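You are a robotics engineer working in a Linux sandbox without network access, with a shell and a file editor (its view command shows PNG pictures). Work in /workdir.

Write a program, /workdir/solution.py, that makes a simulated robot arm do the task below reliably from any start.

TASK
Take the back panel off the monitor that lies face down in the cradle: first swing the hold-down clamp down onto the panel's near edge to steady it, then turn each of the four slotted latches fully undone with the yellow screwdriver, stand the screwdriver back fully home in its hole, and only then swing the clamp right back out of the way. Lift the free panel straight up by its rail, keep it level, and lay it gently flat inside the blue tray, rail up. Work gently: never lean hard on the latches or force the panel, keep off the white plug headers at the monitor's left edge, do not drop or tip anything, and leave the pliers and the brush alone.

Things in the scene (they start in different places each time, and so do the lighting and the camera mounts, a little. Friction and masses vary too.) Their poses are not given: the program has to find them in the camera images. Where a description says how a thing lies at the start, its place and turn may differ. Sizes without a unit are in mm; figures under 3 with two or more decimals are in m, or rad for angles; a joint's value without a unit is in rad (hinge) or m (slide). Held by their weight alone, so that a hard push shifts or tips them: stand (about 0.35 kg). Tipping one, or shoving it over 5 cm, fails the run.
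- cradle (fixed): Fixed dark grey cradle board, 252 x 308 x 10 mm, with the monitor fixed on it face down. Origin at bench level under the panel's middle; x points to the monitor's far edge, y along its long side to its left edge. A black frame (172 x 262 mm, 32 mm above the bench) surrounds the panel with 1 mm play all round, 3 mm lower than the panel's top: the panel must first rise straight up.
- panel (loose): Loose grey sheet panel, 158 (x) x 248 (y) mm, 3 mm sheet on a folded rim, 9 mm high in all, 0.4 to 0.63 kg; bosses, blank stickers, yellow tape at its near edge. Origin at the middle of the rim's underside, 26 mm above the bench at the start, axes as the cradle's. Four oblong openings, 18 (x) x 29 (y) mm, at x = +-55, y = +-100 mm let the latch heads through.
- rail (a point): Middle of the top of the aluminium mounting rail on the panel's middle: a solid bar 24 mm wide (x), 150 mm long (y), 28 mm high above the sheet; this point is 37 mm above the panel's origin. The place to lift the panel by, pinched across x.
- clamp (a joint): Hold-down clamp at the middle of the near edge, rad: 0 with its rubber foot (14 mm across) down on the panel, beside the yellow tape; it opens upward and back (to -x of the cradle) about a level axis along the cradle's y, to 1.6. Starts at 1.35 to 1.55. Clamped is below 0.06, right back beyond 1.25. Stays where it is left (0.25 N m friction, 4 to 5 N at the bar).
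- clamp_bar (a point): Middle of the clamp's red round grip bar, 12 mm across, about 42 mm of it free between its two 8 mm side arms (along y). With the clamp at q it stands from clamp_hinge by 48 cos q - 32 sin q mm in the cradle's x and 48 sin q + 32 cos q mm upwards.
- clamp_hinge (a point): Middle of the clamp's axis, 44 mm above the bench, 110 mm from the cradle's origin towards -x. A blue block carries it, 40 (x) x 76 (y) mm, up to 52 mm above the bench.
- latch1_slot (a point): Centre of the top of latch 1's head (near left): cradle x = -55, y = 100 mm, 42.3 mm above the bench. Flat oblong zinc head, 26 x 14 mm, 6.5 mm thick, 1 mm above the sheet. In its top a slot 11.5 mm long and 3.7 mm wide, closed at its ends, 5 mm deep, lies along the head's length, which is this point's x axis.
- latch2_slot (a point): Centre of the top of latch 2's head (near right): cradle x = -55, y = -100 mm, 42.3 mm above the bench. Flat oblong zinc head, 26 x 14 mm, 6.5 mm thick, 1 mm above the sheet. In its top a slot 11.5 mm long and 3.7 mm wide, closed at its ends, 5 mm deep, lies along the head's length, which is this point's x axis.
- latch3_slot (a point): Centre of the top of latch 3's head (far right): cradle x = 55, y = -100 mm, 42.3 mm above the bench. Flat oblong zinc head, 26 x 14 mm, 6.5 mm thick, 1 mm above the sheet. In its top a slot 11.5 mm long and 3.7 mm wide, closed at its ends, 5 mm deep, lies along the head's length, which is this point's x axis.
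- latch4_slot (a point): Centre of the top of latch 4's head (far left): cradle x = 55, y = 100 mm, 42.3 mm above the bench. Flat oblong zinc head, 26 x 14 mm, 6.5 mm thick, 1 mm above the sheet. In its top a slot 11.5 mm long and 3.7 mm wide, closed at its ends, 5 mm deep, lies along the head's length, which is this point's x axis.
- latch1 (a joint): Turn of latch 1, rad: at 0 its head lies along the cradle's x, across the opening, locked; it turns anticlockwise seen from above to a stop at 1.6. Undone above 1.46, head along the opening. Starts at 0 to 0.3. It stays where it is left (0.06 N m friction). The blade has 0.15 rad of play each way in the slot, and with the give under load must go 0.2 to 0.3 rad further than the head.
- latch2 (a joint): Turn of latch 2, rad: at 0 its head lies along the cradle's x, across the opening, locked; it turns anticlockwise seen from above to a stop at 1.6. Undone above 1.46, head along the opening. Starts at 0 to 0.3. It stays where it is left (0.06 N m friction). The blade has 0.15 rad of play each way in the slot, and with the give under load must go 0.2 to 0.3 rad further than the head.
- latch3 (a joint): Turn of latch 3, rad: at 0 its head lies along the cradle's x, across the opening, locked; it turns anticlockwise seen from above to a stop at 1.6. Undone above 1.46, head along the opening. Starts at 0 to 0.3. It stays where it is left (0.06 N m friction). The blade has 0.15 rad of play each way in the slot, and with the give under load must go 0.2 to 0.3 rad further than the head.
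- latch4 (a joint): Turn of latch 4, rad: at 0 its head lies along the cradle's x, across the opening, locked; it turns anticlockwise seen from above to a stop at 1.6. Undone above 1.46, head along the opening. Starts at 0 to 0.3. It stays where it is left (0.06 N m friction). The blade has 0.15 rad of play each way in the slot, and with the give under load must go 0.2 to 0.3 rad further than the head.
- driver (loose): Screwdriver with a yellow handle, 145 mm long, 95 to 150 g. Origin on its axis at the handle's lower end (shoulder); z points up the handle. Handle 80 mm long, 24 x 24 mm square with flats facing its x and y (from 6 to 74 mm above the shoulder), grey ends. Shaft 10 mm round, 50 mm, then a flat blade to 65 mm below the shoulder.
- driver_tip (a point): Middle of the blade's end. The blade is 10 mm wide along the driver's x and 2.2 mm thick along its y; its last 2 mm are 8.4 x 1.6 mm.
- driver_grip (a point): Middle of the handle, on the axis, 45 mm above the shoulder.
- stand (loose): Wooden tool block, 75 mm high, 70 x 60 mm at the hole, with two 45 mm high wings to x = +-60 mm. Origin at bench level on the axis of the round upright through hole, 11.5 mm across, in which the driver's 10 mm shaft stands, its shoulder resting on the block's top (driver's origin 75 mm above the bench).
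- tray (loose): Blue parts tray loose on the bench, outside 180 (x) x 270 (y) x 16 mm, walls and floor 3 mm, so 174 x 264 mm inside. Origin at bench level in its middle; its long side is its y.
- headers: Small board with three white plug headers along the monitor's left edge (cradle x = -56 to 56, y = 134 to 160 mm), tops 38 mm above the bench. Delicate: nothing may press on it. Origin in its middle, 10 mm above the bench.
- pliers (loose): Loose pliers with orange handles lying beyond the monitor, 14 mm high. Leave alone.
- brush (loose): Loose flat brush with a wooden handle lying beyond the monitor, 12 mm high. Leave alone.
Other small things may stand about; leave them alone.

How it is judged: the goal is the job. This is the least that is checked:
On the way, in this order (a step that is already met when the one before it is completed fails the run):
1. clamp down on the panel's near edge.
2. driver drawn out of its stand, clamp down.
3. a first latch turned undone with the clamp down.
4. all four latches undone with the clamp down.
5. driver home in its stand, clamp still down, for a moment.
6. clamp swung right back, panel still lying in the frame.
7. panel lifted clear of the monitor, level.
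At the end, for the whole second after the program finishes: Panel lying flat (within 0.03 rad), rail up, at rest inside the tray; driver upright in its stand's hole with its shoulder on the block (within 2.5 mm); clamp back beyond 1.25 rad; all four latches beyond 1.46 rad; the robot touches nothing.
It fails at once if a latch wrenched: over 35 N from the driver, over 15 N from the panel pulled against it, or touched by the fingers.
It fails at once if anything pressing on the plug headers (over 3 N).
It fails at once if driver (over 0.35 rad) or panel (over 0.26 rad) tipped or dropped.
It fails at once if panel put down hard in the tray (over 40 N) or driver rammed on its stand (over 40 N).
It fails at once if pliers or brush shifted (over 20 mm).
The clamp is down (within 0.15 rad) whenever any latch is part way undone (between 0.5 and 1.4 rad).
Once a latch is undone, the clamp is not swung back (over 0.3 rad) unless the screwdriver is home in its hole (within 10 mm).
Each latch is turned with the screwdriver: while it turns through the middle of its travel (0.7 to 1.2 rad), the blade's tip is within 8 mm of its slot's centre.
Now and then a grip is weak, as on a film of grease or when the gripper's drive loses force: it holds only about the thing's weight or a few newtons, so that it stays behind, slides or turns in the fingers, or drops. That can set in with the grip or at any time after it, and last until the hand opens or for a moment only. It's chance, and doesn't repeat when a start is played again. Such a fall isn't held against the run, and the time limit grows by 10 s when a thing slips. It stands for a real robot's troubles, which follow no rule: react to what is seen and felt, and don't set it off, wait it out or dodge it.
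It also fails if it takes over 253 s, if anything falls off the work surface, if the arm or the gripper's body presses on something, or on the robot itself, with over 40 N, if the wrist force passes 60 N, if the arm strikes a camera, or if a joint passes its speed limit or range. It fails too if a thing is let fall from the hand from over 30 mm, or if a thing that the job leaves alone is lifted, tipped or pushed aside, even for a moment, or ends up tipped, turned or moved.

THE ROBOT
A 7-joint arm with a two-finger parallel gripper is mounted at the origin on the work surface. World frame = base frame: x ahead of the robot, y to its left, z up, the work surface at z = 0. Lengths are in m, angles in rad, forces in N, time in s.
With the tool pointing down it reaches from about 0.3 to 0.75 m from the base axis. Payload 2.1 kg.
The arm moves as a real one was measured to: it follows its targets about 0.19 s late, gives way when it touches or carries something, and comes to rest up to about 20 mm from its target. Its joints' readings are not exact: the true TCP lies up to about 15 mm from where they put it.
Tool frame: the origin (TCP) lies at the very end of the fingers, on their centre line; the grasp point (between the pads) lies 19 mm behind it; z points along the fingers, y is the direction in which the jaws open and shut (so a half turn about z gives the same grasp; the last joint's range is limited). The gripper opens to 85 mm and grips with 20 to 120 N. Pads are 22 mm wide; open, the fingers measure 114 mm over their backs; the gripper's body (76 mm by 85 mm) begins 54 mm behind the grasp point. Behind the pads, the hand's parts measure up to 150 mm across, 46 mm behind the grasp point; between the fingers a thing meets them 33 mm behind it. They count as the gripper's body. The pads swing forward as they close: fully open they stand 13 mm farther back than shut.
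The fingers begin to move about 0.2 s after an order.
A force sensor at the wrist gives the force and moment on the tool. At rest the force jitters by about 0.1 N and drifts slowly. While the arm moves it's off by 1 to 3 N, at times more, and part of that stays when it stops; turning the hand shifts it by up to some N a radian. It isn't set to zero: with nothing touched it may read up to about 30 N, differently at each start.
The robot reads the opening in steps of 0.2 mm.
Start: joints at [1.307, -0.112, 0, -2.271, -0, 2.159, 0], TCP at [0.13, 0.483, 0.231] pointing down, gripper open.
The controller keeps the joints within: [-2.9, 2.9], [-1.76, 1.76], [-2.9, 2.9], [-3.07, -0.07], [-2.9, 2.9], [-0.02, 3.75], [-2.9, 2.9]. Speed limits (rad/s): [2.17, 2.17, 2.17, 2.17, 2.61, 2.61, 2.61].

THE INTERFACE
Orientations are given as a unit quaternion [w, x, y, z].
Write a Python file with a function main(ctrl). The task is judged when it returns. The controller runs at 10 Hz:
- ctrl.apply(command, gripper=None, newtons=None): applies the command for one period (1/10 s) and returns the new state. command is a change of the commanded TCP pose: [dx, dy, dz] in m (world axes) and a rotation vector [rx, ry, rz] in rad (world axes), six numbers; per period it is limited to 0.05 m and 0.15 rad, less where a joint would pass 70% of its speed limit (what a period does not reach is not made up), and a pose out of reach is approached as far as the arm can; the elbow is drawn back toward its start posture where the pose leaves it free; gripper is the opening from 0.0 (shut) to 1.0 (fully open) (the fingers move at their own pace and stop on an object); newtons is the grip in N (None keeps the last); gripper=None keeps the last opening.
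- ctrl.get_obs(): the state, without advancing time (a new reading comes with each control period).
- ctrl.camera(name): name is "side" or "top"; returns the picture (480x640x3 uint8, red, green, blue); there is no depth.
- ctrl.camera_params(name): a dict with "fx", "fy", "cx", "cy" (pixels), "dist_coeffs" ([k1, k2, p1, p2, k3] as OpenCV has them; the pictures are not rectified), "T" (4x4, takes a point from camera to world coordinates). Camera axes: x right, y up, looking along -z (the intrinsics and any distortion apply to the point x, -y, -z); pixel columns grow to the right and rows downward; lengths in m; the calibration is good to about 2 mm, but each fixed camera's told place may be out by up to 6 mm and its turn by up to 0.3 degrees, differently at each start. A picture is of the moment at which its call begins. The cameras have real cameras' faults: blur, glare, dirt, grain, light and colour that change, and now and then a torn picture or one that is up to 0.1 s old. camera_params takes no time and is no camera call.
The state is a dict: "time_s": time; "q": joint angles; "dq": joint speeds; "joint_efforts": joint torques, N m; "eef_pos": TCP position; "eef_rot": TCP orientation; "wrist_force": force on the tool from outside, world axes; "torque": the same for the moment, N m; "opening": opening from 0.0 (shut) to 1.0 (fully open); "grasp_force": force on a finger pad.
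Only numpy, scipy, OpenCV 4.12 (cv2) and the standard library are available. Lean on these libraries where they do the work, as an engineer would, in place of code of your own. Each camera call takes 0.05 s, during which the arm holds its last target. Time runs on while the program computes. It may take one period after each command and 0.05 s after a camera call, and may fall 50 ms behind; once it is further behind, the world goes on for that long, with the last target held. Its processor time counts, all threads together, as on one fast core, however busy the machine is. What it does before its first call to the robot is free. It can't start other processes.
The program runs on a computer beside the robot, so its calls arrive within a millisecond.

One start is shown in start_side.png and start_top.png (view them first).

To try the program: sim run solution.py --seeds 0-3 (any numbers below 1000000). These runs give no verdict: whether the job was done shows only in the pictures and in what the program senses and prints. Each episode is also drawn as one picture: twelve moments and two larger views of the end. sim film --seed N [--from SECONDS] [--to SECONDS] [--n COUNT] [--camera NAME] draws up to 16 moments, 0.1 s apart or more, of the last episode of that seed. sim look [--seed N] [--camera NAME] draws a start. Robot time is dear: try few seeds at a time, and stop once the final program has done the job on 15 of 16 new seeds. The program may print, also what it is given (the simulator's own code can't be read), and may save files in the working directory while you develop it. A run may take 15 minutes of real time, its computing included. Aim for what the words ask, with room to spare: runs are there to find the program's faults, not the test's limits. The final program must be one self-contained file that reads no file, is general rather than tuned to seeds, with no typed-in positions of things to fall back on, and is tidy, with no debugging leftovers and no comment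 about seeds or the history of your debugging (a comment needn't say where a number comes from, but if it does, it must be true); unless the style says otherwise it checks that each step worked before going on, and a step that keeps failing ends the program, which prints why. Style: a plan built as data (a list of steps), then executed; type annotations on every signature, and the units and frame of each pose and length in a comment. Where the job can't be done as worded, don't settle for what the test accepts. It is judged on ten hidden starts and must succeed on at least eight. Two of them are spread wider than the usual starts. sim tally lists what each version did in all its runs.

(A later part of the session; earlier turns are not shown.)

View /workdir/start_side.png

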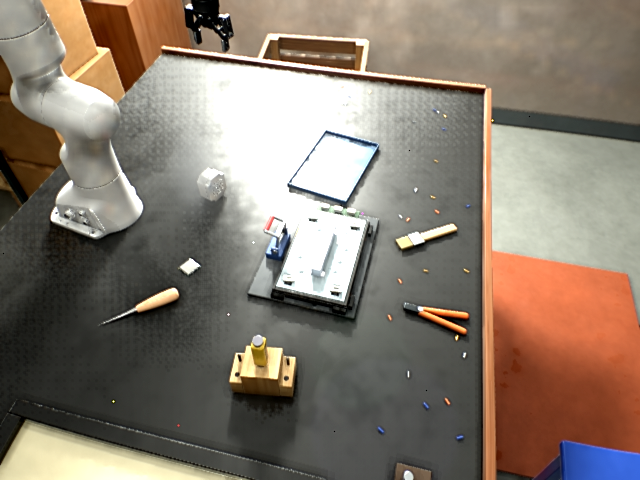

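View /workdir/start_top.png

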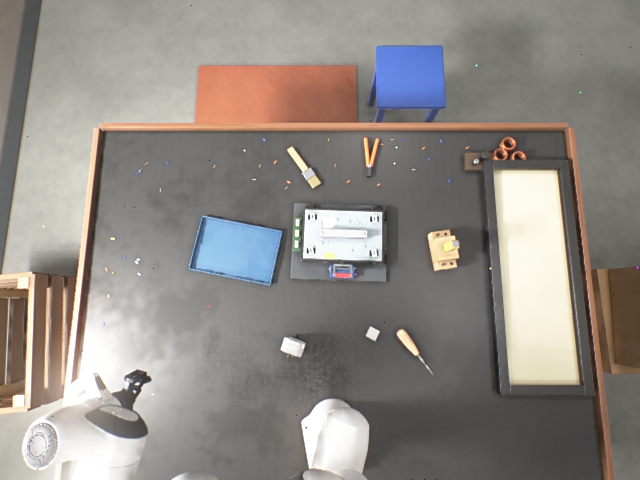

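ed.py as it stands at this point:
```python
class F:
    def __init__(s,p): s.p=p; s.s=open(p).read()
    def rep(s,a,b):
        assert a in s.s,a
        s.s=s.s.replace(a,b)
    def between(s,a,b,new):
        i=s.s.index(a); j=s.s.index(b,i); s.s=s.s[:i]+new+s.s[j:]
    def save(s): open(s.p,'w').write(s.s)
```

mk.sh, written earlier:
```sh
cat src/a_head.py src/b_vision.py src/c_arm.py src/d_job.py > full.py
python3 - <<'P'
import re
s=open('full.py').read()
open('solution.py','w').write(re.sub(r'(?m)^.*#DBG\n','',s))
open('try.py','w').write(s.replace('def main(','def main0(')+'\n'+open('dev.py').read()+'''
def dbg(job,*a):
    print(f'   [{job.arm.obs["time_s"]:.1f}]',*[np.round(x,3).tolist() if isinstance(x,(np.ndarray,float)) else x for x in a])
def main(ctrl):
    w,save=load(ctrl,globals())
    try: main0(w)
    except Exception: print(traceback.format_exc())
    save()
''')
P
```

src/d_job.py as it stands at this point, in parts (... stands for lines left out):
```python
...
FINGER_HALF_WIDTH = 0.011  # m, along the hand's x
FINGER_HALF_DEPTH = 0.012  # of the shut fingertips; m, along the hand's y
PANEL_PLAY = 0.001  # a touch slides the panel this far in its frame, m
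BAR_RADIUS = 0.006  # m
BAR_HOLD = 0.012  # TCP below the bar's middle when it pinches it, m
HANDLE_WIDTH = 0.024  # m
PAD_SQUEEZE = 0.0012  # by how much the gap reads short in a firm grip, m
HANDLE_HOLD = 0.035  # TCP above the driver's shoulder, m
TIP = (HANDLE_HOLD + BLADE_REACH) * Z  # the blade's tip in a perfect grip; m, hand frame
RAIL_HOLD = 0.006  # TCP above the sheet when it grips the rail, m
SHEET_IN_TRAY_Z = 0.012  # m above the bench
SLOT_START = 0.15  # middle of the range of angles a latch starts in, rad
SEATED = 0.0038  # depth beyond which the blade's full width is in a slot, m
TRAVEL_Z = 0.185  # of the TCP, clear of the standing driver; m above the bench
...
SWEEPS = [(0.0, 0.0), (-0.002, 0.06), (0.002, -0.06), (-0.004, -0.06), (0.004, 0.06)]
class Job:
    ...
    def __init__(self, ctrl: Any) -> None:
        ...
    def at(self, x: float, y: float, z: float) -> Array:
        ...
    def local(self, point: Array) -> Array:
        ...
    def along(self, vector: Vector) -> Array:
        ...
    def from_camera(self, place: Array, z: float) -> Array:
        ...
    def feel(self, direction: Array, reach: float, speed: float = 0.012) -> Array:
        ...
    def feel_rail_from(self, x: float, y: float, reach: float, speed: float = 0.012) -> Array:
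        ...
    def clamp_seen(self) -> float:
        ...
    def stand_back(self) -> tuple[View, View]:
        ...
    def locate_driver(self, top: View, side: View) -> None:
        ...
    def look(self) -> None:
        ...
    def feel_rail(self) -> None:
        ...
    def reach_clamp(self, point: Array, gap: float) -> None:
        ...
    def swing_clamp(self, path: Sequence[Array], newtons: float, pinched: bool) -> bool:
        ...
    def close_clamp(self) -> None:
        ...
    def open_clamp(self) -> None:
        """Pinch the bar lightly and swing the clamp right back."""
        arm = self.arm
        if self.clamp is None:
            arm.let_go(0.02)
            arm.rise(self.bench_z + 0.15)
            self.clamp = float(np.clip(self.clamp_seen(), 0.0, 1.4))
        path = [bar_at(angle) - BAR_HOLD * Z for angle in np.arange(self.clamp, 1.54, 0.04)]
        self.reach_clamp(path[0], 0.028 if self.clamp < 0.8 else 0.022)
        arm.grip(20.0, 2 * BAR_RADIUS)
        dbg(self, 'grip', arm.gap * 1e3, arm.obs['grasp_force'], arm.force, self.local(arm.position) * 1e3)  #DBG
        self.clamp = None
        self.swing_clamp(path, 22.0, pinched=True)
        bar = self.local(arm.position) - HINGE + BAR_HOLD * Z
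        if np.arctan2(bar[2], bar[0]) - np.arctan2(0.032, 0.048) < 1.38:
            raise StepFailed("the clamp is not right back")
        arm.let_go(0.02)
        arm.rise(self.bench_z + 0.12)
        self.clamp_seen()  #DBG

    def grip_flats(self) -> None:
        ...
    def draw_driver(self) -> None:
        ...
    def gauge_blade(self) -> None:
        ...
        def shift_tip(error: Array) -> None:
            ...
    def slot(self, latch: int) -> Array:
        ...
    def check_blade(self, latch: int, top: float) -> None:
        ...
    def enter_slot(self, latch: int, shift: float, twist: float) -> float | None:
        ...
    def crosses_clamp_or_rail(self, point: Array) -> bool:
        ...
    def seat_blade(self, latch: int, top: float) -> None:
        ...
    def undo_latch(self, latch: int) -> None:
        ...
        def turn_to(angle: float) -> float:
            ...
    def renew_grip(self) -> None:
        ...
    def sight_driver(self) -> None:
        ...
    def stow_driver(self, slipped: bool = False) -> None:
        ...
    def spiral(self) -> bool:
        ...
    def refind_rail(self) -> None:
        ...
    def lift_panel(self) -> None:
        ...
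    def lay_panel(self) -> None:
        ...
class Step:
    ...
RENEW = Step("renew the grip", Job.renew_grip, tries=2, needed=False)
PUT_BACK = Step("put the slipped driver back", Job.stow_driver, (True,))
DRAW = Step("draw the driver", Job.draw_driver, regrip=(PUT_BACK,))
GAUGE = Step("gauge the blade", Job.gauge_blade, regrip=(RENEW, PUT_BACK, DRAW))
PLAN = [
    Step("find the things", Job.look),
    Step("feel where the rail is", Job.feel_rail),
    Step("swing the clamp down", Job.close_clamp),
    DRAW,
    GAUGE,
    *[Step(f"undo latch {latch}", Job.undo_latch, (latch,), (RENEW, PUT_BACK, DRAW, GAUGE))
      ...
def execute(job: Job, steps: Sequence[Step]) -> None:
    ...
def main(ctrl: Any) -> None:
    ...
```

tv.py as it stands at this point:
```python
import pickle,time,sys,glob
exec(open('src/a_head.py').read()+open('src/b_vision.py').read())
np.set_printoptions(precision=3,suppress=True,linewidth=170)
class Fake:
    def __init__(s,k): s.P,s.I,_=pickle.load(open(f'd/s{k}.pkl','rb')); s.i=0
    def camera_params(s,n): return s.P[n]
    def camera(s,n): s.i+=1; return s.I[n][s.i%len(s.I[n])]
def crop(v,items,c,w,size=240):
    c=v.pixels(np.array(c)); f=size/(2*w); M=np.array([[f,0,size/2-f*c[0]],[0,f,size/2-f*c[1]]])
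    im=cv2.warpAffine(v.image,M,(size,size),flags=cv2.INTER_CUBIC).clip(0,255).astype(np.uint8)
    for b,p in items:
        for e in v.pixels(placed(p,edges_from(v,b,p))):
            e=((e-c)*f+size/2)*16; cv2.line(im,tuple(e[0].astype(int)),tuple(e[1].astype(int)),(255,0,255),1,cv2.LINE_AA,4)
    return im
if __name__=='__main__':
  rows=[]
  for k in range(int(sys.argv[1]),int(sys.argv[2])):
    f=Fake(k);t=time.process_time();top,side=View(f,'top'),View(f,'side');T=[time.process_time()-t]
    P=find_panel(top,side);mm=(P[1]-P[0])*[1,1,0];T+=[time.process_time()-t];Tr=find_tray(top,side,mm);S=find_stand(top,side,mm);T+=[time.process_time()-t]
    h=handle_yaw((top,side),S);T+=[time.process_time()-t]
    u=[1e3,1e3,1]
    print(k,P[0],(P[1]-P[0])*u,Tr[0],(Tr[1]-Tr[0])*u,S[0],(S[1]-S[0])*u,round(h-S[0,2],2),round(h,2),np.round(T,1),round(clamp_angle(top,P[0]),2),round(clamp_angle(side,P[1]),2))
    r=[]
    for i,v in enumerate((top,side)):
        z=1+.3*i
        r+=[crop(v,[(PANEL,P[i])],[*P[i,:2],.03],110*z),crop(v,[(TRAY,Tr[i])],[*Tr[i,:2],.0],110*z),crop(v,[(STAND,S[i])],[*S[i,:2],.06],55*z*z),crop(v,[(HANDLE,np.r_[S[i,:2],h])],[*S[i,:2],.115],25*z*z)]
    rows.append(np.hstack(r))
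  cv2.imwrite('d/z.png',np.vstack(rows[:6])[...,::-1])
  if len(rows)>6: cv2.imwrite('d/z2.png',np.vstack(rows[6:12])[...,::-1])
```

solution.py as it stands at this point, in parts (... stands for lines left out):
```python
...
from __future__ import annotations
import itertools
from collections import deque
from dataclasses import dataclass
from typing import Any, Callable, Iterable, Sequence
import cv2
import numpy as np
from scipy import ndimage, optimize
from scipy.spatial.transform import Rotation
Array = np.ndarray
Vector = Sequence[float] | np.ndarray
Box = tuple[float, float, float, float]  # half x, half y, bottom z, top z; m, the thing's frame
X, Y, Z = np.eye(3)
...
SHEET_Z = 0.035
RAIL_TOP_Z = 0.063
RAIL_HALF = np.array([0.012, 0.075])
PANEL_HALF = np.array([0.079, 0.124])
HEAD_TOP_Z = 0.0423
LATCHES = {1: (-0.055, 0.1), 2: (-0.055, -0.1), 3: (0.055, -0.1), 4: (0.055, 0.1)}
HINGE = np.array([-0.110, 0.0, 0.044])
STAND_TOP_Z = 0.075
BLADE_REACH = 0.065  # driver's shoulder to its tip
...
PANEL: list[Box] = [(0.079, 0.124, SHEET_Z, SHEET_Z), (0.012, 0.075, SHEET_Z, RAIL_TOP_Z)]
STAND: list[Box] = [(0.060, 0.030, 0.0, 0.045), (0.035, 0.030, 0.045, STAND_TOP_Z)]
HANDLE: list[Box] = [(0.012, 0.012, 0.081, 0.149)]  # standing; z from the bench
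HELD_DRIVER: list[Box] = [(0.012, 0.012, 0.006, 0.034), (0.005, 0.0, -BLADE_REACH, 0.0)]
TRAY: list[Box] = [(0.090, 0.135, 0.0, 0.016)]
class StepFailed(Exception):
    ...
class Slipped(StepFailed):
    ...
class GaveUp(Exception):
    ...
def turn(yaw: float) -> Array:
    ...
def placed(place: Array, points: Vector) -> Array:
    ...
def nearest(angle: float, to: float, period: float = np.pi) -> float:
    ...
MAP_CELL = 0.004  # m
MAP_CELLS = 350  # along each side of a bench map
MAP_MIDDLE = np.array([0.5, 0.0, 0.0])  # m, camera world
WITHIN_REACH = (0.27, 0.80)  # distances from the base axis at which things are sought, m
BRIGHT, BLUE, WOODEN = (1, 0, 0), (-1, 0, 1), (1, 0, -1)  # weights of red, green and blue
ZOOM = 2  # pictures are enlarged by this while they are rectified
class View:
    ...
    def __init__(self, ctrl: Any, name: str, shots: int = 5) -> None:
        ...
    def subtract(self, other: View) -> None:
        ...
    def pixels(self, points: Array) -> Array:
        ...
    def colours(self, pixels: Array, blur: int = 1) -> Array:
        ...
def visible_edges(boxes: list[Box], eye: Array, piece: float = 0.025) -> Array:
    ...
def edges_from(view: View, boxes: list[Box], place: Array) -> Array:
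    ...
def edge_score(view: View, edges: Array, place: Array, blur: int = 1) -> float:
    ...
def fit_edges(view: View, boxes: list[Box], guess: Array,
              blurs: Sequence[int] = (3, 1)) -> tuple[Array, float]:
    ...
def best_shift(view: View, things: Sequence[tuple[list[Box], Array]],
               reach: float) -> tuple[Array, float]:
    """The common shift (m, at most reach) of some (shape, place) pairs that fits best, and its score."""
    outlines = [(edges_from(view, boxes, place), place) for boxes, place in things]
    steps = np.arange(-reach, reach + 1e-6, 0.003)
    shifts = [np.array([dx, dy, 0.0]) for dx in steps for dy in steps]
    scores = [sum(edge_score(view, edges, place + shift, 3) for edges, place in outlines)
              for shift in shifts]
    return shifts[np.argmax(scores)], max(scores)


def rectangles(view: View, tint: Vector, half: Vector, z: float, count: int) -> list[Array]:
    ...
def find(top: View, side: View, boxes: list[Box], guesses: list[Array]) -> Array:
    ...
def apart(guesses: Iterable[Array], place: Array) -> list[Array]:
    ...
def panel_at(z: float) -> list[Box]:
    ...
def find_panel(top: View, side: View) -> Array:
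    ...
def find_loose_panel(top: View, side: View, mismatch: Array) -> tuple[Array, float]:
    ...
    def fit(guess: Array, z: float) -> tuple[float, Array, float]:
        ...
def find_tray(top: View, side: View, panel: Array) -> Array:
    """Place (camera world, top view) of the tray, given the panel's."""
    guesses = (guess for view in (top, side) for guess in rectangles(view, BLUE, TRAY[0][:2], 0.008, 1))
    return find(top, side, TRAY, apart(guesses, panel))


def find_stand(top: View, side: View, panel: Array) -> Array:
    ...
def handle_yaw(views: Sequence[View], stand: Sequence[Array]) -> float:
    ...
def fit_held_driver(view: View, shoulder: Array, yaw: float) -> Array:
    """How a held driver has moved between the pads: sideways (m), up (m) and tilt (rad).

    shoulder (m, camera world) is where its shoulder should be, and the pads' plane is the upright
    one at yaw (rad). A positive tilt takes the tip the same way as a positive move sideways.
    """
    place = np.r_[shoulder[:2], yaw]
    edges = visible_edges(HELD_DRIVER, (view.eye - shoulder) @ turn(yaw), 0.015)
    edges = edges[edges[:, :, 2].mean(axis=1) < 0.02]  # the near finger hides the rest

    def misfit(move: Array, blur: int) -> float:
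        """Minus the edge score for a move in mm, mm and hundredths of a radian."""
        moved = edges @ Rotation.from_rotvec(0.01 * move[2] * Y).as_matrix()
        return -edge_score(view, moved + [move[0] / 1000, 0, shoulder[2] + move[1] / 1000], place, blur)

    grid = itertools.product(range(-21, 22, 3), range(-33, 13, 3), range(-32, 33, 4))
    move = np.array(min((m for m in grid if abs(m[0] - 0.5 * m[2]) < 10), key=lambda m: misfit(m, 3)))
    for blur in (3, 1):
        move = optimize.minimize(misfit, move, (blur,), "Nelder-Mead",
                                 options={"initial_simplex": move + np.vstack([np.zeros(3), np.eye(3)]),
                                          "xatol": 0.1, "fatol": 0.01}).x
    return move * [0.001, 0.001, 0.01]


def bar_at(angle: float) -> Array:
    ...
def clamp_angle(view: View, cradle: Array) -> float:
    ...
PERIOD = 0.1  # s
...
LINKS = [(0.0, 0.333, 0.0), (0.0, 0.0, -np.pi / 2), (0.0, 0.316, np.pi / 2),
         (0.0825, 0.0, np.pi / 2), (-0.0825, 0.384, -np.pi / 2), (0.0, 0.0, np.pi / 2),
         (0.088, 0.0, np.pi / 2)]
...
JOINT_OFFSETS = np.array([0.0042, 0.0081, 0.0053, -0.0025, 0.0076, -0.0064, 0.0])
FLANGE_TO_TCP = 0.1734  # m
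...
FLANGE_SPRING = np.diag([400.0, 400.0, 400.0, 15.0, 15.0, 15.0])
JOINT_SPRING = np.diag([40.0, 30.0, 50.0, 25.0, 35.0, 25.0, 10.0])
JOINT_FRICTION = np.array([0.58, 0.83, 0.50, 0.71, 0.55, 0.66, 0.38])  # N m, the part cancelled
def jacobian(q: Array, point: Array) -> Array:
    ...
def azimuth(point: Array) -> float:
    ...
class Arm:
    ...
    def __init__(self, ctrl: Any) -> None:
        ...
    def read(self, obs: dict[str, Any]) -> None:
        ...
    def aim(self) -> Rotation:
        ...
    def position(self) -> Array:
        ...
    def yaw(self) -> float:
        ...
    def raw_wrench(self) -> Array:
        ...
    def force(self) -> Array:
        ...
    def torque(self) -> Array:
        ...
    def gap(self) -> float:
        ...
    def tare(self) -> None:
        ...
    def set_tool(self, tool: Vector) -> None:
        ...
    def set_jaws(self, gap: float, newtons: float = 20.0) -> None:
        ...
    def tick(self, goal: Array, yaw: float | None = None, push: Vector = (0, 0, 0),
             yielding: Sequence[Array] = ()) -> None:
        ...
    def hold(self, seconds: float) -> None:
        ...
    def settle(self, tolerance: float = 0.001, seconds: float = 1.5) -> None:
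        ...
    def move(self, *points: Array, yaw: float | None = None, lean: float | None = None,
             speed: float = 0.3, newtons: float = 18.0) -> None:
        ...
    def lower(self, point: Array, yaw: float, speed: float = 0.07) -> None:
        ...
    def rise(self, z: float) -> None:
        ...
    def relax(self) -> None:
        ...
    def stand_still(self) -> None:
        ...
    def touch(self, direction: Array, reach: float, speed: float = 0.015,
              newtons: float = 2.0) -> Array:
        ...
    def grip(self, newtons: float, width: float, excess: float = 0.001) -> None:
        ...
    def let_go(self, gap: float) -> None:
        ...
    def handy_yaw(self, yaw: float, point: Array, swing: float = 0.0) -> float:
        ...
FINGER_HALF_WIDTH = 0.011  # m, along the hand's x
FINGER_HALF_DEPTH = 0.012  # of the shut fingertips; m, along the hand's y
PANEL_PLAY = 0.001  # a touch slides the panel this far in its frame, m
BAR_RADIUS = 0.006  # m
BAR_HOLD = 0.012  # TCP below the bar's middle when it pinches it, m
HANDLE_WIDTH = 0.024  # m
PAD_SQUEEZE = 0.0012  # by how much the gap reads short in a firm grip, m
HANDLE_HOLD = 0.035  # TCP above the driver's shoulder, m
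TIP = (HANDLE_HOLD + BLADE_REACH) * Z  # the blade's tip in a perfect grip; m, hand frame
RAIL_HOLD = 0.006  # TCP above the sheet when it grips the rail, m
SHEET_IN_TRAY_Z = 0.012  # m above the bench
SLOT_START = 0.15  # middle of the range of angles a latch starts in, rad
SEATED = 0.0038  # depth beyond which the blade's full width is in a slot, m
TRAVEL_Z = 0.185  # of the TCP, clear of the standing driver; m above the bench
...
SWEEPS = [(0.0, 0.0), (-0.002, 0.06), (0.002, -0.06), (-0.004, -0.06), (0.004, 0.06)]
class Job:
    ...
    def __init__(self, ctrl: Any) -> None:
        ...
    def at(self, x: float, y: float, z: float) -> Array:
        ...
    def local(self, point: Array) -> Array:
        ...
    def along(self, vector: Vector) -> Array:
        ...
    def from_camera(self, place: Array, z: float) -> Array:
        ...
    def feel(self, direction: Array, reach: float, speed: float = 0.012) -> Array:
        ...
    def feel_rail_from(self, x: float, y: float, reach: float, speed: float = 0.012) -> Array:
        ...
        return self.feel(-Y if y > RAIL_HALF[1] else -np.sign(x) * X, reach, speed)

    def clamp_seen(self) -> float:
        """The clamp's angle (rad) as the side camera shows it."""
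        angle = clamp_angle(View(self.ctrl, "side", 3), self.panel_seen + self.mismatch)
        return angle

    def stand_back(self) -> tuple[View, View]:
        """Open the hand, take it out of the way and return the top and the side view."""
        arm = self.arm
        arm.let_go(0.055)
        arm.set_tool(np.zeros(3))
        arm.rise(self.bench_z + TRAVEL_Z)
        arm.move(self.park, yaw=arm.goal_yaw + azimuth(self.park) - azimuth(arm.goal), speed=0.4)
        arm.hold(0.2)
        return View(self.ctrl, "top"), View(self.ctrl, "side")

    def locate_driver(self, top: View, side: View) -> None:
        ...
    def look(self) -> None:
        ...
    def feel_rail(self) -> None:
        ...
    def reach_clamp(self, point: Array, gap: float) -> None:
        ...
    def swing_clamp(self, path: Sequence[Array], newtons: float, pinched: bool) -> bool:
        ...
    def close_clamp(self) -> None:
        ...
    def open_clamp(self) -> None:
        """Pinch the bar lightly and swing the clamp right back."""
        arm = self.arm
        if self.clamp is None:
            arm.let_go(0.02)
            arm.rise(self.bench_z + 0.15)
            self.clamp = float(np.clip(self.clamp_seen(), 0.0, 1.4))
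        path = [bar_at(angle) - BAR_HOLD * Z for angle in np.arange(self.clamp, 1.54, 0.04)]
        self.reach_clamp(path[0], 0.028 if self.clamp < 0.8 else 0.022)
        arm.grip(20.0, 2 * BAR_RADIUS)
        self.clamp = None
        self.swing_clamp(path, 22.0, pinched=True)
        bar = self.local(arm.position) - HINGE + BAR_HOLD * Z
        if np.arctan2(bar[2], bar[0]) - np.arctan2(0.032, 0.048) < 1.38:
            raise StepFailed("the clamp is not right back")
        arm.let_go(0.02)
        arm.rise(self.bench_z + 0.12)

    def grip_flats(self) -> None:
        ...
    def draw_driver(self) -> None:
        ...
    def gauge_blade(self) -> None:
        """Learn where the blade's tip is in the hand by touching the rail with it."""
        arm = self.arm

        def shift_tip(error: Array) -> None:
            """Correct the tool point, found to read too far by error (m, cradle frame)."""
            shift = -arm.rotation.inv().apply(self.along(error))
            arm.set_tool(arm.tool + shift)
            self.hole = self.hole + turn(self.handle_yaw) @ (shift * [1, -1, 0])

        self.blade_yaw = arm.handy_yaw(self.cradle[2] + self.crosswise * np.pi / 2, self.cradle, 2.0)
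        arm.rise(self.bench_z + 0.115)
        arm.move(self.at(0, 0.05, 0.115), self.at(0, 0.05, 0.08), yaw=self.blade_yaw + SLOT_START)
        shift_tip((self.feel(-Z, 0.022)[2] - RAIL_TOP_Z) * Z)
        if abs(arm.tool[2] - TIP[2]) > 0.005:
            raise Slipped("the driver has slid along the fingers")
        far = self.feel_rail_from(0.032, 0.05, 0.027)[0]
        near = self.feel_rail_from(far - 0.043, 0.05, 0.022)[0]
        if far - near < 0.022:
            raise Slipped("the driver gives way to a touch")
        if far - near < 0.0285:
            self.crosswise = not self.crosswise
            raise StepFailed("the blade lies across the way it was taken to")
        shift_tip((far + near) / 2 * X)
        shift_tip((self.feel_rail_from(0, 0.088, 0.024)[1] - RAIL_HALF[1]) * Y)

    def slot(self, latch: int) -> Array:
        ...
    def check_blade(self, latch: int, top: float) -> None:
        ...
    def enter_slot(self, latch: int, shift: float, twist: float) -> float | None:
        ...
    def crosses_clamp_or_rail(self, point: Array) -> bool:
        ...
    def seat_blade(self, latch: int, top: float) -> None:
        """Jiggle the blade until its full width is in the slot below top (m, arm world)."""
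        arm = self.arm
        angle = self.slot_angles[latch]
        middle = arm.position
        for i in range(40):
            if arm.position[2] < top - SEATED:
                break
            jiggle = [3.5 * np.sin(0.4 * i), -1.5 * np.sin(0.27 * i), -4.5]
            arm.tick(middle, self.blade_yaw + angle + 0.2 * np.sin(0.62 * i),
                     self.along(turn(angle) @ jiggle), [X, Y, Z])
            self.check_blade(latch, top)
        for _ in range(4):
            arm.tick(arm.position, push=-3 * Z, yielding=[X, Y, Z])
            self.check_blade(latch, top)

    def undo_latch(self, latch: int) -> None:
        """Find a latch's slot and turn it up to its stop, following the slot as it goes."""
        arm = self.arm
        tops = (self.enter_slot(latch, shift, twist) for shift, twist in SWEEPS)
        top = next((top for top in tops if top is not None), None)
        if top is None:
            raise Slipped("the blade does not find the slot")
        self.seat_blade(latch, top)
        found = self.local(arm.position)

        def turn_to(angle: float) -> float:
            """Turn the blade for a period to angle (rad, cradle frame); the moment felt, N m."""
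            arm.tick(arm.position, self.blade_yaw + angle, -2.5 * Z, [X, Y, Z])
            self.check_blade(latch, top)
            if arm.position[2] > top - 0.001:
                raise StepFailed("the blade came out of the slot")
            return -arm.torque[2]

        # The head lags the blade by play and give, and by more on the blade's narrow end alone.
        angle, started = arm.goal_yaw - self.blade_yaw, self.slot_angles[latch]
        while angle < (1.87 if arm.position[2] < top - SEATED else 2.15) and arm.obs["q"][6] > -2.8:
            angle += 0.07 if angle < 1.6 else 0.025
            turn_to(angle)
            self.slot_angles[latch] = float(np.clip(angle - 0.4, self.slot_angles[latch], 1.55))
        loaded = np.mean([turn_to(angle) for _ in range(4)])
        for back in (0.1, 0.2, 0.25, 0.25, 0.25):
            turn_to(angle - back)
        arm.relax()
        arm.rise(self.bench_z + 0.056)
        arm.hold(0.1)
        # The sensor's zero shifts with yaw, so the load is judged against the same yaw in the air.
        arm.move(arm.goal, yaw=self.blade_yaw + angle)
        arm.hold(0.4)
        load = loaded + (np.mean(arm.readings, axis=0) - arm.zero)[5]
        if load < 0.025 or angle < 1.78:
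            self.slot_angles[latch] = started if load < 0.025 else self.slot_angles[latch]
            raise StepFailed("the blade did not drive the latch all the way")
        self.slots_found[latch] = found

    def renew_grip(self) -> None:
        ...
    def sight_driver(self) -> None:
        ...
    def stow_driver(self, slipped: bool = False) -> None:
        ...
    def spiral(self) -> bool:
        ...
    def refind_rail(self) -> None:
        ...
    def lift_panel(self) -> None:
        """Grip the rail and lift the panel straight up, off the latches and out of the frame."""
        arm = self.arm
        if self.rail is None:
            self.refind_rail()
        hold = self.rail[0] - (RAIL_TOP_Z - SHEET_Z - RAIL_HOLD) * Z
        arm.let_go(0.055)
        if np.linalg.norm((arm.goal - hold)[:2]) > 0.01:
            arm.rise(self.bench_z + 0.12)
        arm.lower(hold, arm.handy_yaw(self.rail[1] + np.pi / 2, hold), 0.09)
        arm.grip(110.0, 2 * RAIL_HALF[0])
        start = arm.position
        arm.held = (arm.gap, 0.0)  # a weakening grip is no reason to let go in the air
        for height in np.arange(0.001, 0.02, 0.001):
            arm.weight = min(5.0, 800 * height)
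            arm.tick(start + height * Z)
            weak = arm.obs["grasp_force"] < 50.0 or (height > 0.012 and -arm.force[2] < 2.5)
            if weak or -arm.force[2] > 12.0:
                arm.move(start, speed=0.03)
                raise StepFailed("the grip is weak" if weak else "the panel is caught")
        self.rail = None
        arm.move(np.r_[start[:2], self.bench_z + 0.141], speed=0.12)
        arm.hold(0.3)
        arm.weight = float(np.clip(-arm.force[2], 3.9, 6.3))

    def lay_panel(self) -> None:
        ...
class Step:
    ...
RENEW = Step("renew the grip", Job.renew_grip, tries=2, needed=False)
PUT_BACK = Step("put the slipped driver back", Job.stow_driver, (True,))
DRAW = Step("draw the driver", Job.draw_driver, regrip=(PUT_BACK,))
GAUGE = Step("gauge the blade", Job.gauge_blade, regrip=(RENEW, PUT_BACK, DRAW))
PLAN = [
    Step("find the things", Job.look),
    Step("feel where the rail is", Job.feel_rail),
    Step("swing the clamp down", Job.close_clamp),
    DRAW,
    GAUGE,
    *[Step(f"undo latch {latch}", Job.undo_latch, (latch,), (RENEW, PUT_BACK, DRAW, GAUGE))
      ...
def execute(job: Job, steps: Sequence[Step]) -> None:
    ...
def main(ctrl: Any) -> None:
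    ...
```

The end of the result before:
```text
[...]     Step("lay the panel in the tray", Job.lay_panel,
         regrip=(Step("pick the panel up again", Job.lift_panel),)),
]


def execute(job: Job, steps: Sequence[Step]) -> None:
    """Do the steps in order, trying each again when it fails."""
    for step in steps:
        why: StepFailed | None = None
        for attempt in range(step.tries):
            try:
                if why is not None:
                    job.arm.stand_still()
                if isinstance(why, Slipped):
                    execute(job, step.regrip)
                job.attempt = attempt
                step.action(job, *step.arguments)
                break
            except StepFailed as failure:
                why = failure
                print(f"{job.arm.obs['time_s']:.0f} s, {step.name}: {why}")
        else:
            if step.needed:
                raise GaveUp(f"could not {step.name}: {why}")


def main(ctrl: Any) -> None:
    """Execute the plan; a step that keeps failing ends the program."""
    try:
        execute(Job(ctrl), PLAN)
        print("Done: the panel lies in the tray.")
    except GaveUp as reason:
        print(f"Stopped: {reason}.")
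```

```bash
cd /workdir; python3 - <<'E'
from ed import F
f=F('src/d_job.py')
f.between('        angle = clamp_angle(View(','    def stand_back','''        return clamp_angle(View(self.ctrl, "side", 3), self.panel_seen + self.mismatch)

''')
f.rep("        self.clamp_seen()  #DBG\n","        dbg(self, 'clamp seen', self.clamp_seen())  #DBG\n")
f.rep('''        if self.clamp is None:
            arm.let_go(0.02)
''','''        if self.attempt:
            arm.let_go(0.02)
        if self.clamp is None:
''')
f.rep("self.at(0, 0.05, 0.08), yaw","self.at(0, 0.05, 0.092), yaw")
f.rep("self.feel(-Z, 0.022)[2]","self.feel(-Z, 0.034, 0.018)[2]")
f.rep("        if self.rail is None:\n","        if self.rail is None or self.attempt >= 2:\n")
f.rep("turn it up to its stop, following","turn it undone, following")
f.rep("            if arm.position[2] < top - SEATED:\n                break\n            jiggle","            if arm.position[2] < top - SEATED:\n                break\n            jiggle")
f.rep("-4.5]\n","-4.5]  # N, in the slot's axes\n")
f.save()
f=F('src/b_vision.py')
f.rep("The common shift (m, at most reach) of some (shape, place) pairs that fits best, and its score.","The best common shift (m, at most reach) of some (shape, place) pairs, and its score.")
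f.rep("(guess for view in (top, side) for guess in rectangles(view, BLUE","(guess for view in (top, side)\n               for guess in rectangles(view, BLUE")
f.between("    move = np.array(min((m","    for blur in (3, 1):",'''    about_pads = (move for move in grid if abs(move[0] - 0.5 * move[2]) < 10)
    move = np.array(min(about_pads, key=lambda move: misfit(move, 3)))
''')
f.between("        move = optimize.minimize(misfit","    return move *",'''        simplex = move + np.vstack([np.zeros(3), np.eye(3)])
        move = optimize.minimize(misfit, move, (blur,), "Nelder-Mead",
                                 options={"initial_simplex": simplex, "xatol": 0.1, "fatol": 0.01}).x
''')
f.rep("        return -edge_score(view, moved + [move[0] / 1000, 0, shoulder[2] + move[1] / 1000], place, blur)","        moved += [move[0] / 1000, 0, shoulder[2] + move[1] / 1000]\n        return -edge_score(view, moved, place, blur)")
f.save()
E
sh mk.sh; grep -n "dbg\|DBG\|seed" solution.py; python3 -c "
import ast
t=ast.parse(open('solution.py').read())
for n in ast.walk(t):
    if isinstance(n,ast.FunctionDef):
        if n.returns is None or any(a.annotation is None and a.arg!='self' for a in n.args.args): print('unannotated',n.name)
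"; sim run solution.py --seeds 2000-2007
```

```text
seed 2000: ran (166.9 s, 1.6 s of it while the program computed)
  peaks (forces smoothed over 0.04 s; joint_speed as a share of its limit): {'wrist_N': 18.49, 'joint_speed': 0.5}
  printed:
    Done: the panel lies in the tray.
seed 2001: ran (171.26 s, 1.96 s of it while the program computed)
  peaks (forces smoothed over 0.04 s; joint_speed as a share of its limit): {'wrist_N': 16.61, 'joint_speed': 0.52}
  printed:
    Done: the panel lies in the tray.
seed 2002: ran (165.16 s, 1.56 s of it while the program computed)
  peaks (forces smoothed over 0.04 s; joint_speed as a share of its limit): {'wrist_N': 16.06, 'joint_speed': 0.47}
  printed:
    Done: the panel lies in the tray.
seed 2003: ran (168.07 s, 1.57 s of it while the program computed)
  peaks (forces smoothed over 0.04 s; joint_speed as a share of its limit): {'wrist_N': 15.51, 'joint_speed': 0.48}
  printed:
    Done: the panel lies in the tray.
seed 2004: ran (172.97 s, 2.87 s of it while the program computed)
  peaks (forces smoothed over 0.04 s; joint_speed as a share of its limit): {'wrist_N': 16.68, 'joint_speed': 0.49}
  printed:
    46 s, draw the driver: poor grip (23.5 mm, 29 N)
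    Done: the panel lies in the tray.
seed 2005: ran (160.56 s, 1.86 s of it while the program computed)
  peaks (forces smoothed over 0.04 s; joint_speed as a share of its limit): {'wrist_N': 16.54, 'joint_speed': 0.48}
  printed:
    Done: the panel lies in the tray.
seed 2006: ran (214.79 s, 2.19 s of it while the program computed)
  peaks (forces smoothed over 0.04 s; joint_speed as a share of its limit): {'wrist_N': 17.59, 'joint_speed': 0.48}
  printed:
    48 s, draw the driver: poor grip (23.8 mm, 4 N)
    51 s, draw the driver: the grip gave way (23.8 mm, 9 N)
    73 s, draw the driver: poor grip (23.8 mm, 3 N)
    95 s, gauge the blade: the blade lies across the way it was taken to
    Done: the panel lies in the tray.
seed 2007: ran (161.98 s, 2.38 s of it while the program computed)
  peaks (forces smoothed over 0.04 s; joint_speed as a share of its limit): {'wrist_N': 16.54, 'joint_speed': 0.48}
  printed:
    Done: the panel lies in the tray.
seed 2000 drawn, picture: /workdir/pics/film_95_2000.png
seed 2001 drawn, picture: /workdir/pics/film_95_2001.png
seed 2002 drawn, picture: /workdir/pics/film_95_2002.png
seed 2003 drawn, picture: /workdir/pics/film_95_2003.png
seed 2004 drawn, picture: /workdir/pics/film_95_2004.png
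seed 2005 drawn, picture: /workdir/pics/film_95_2005.png
seed 2006 drawn, picture: /workdir/pics/film_95_2006.png
seed 2007 drawn, picture: /workdir/pics/film_95_2007.png
8 run
```

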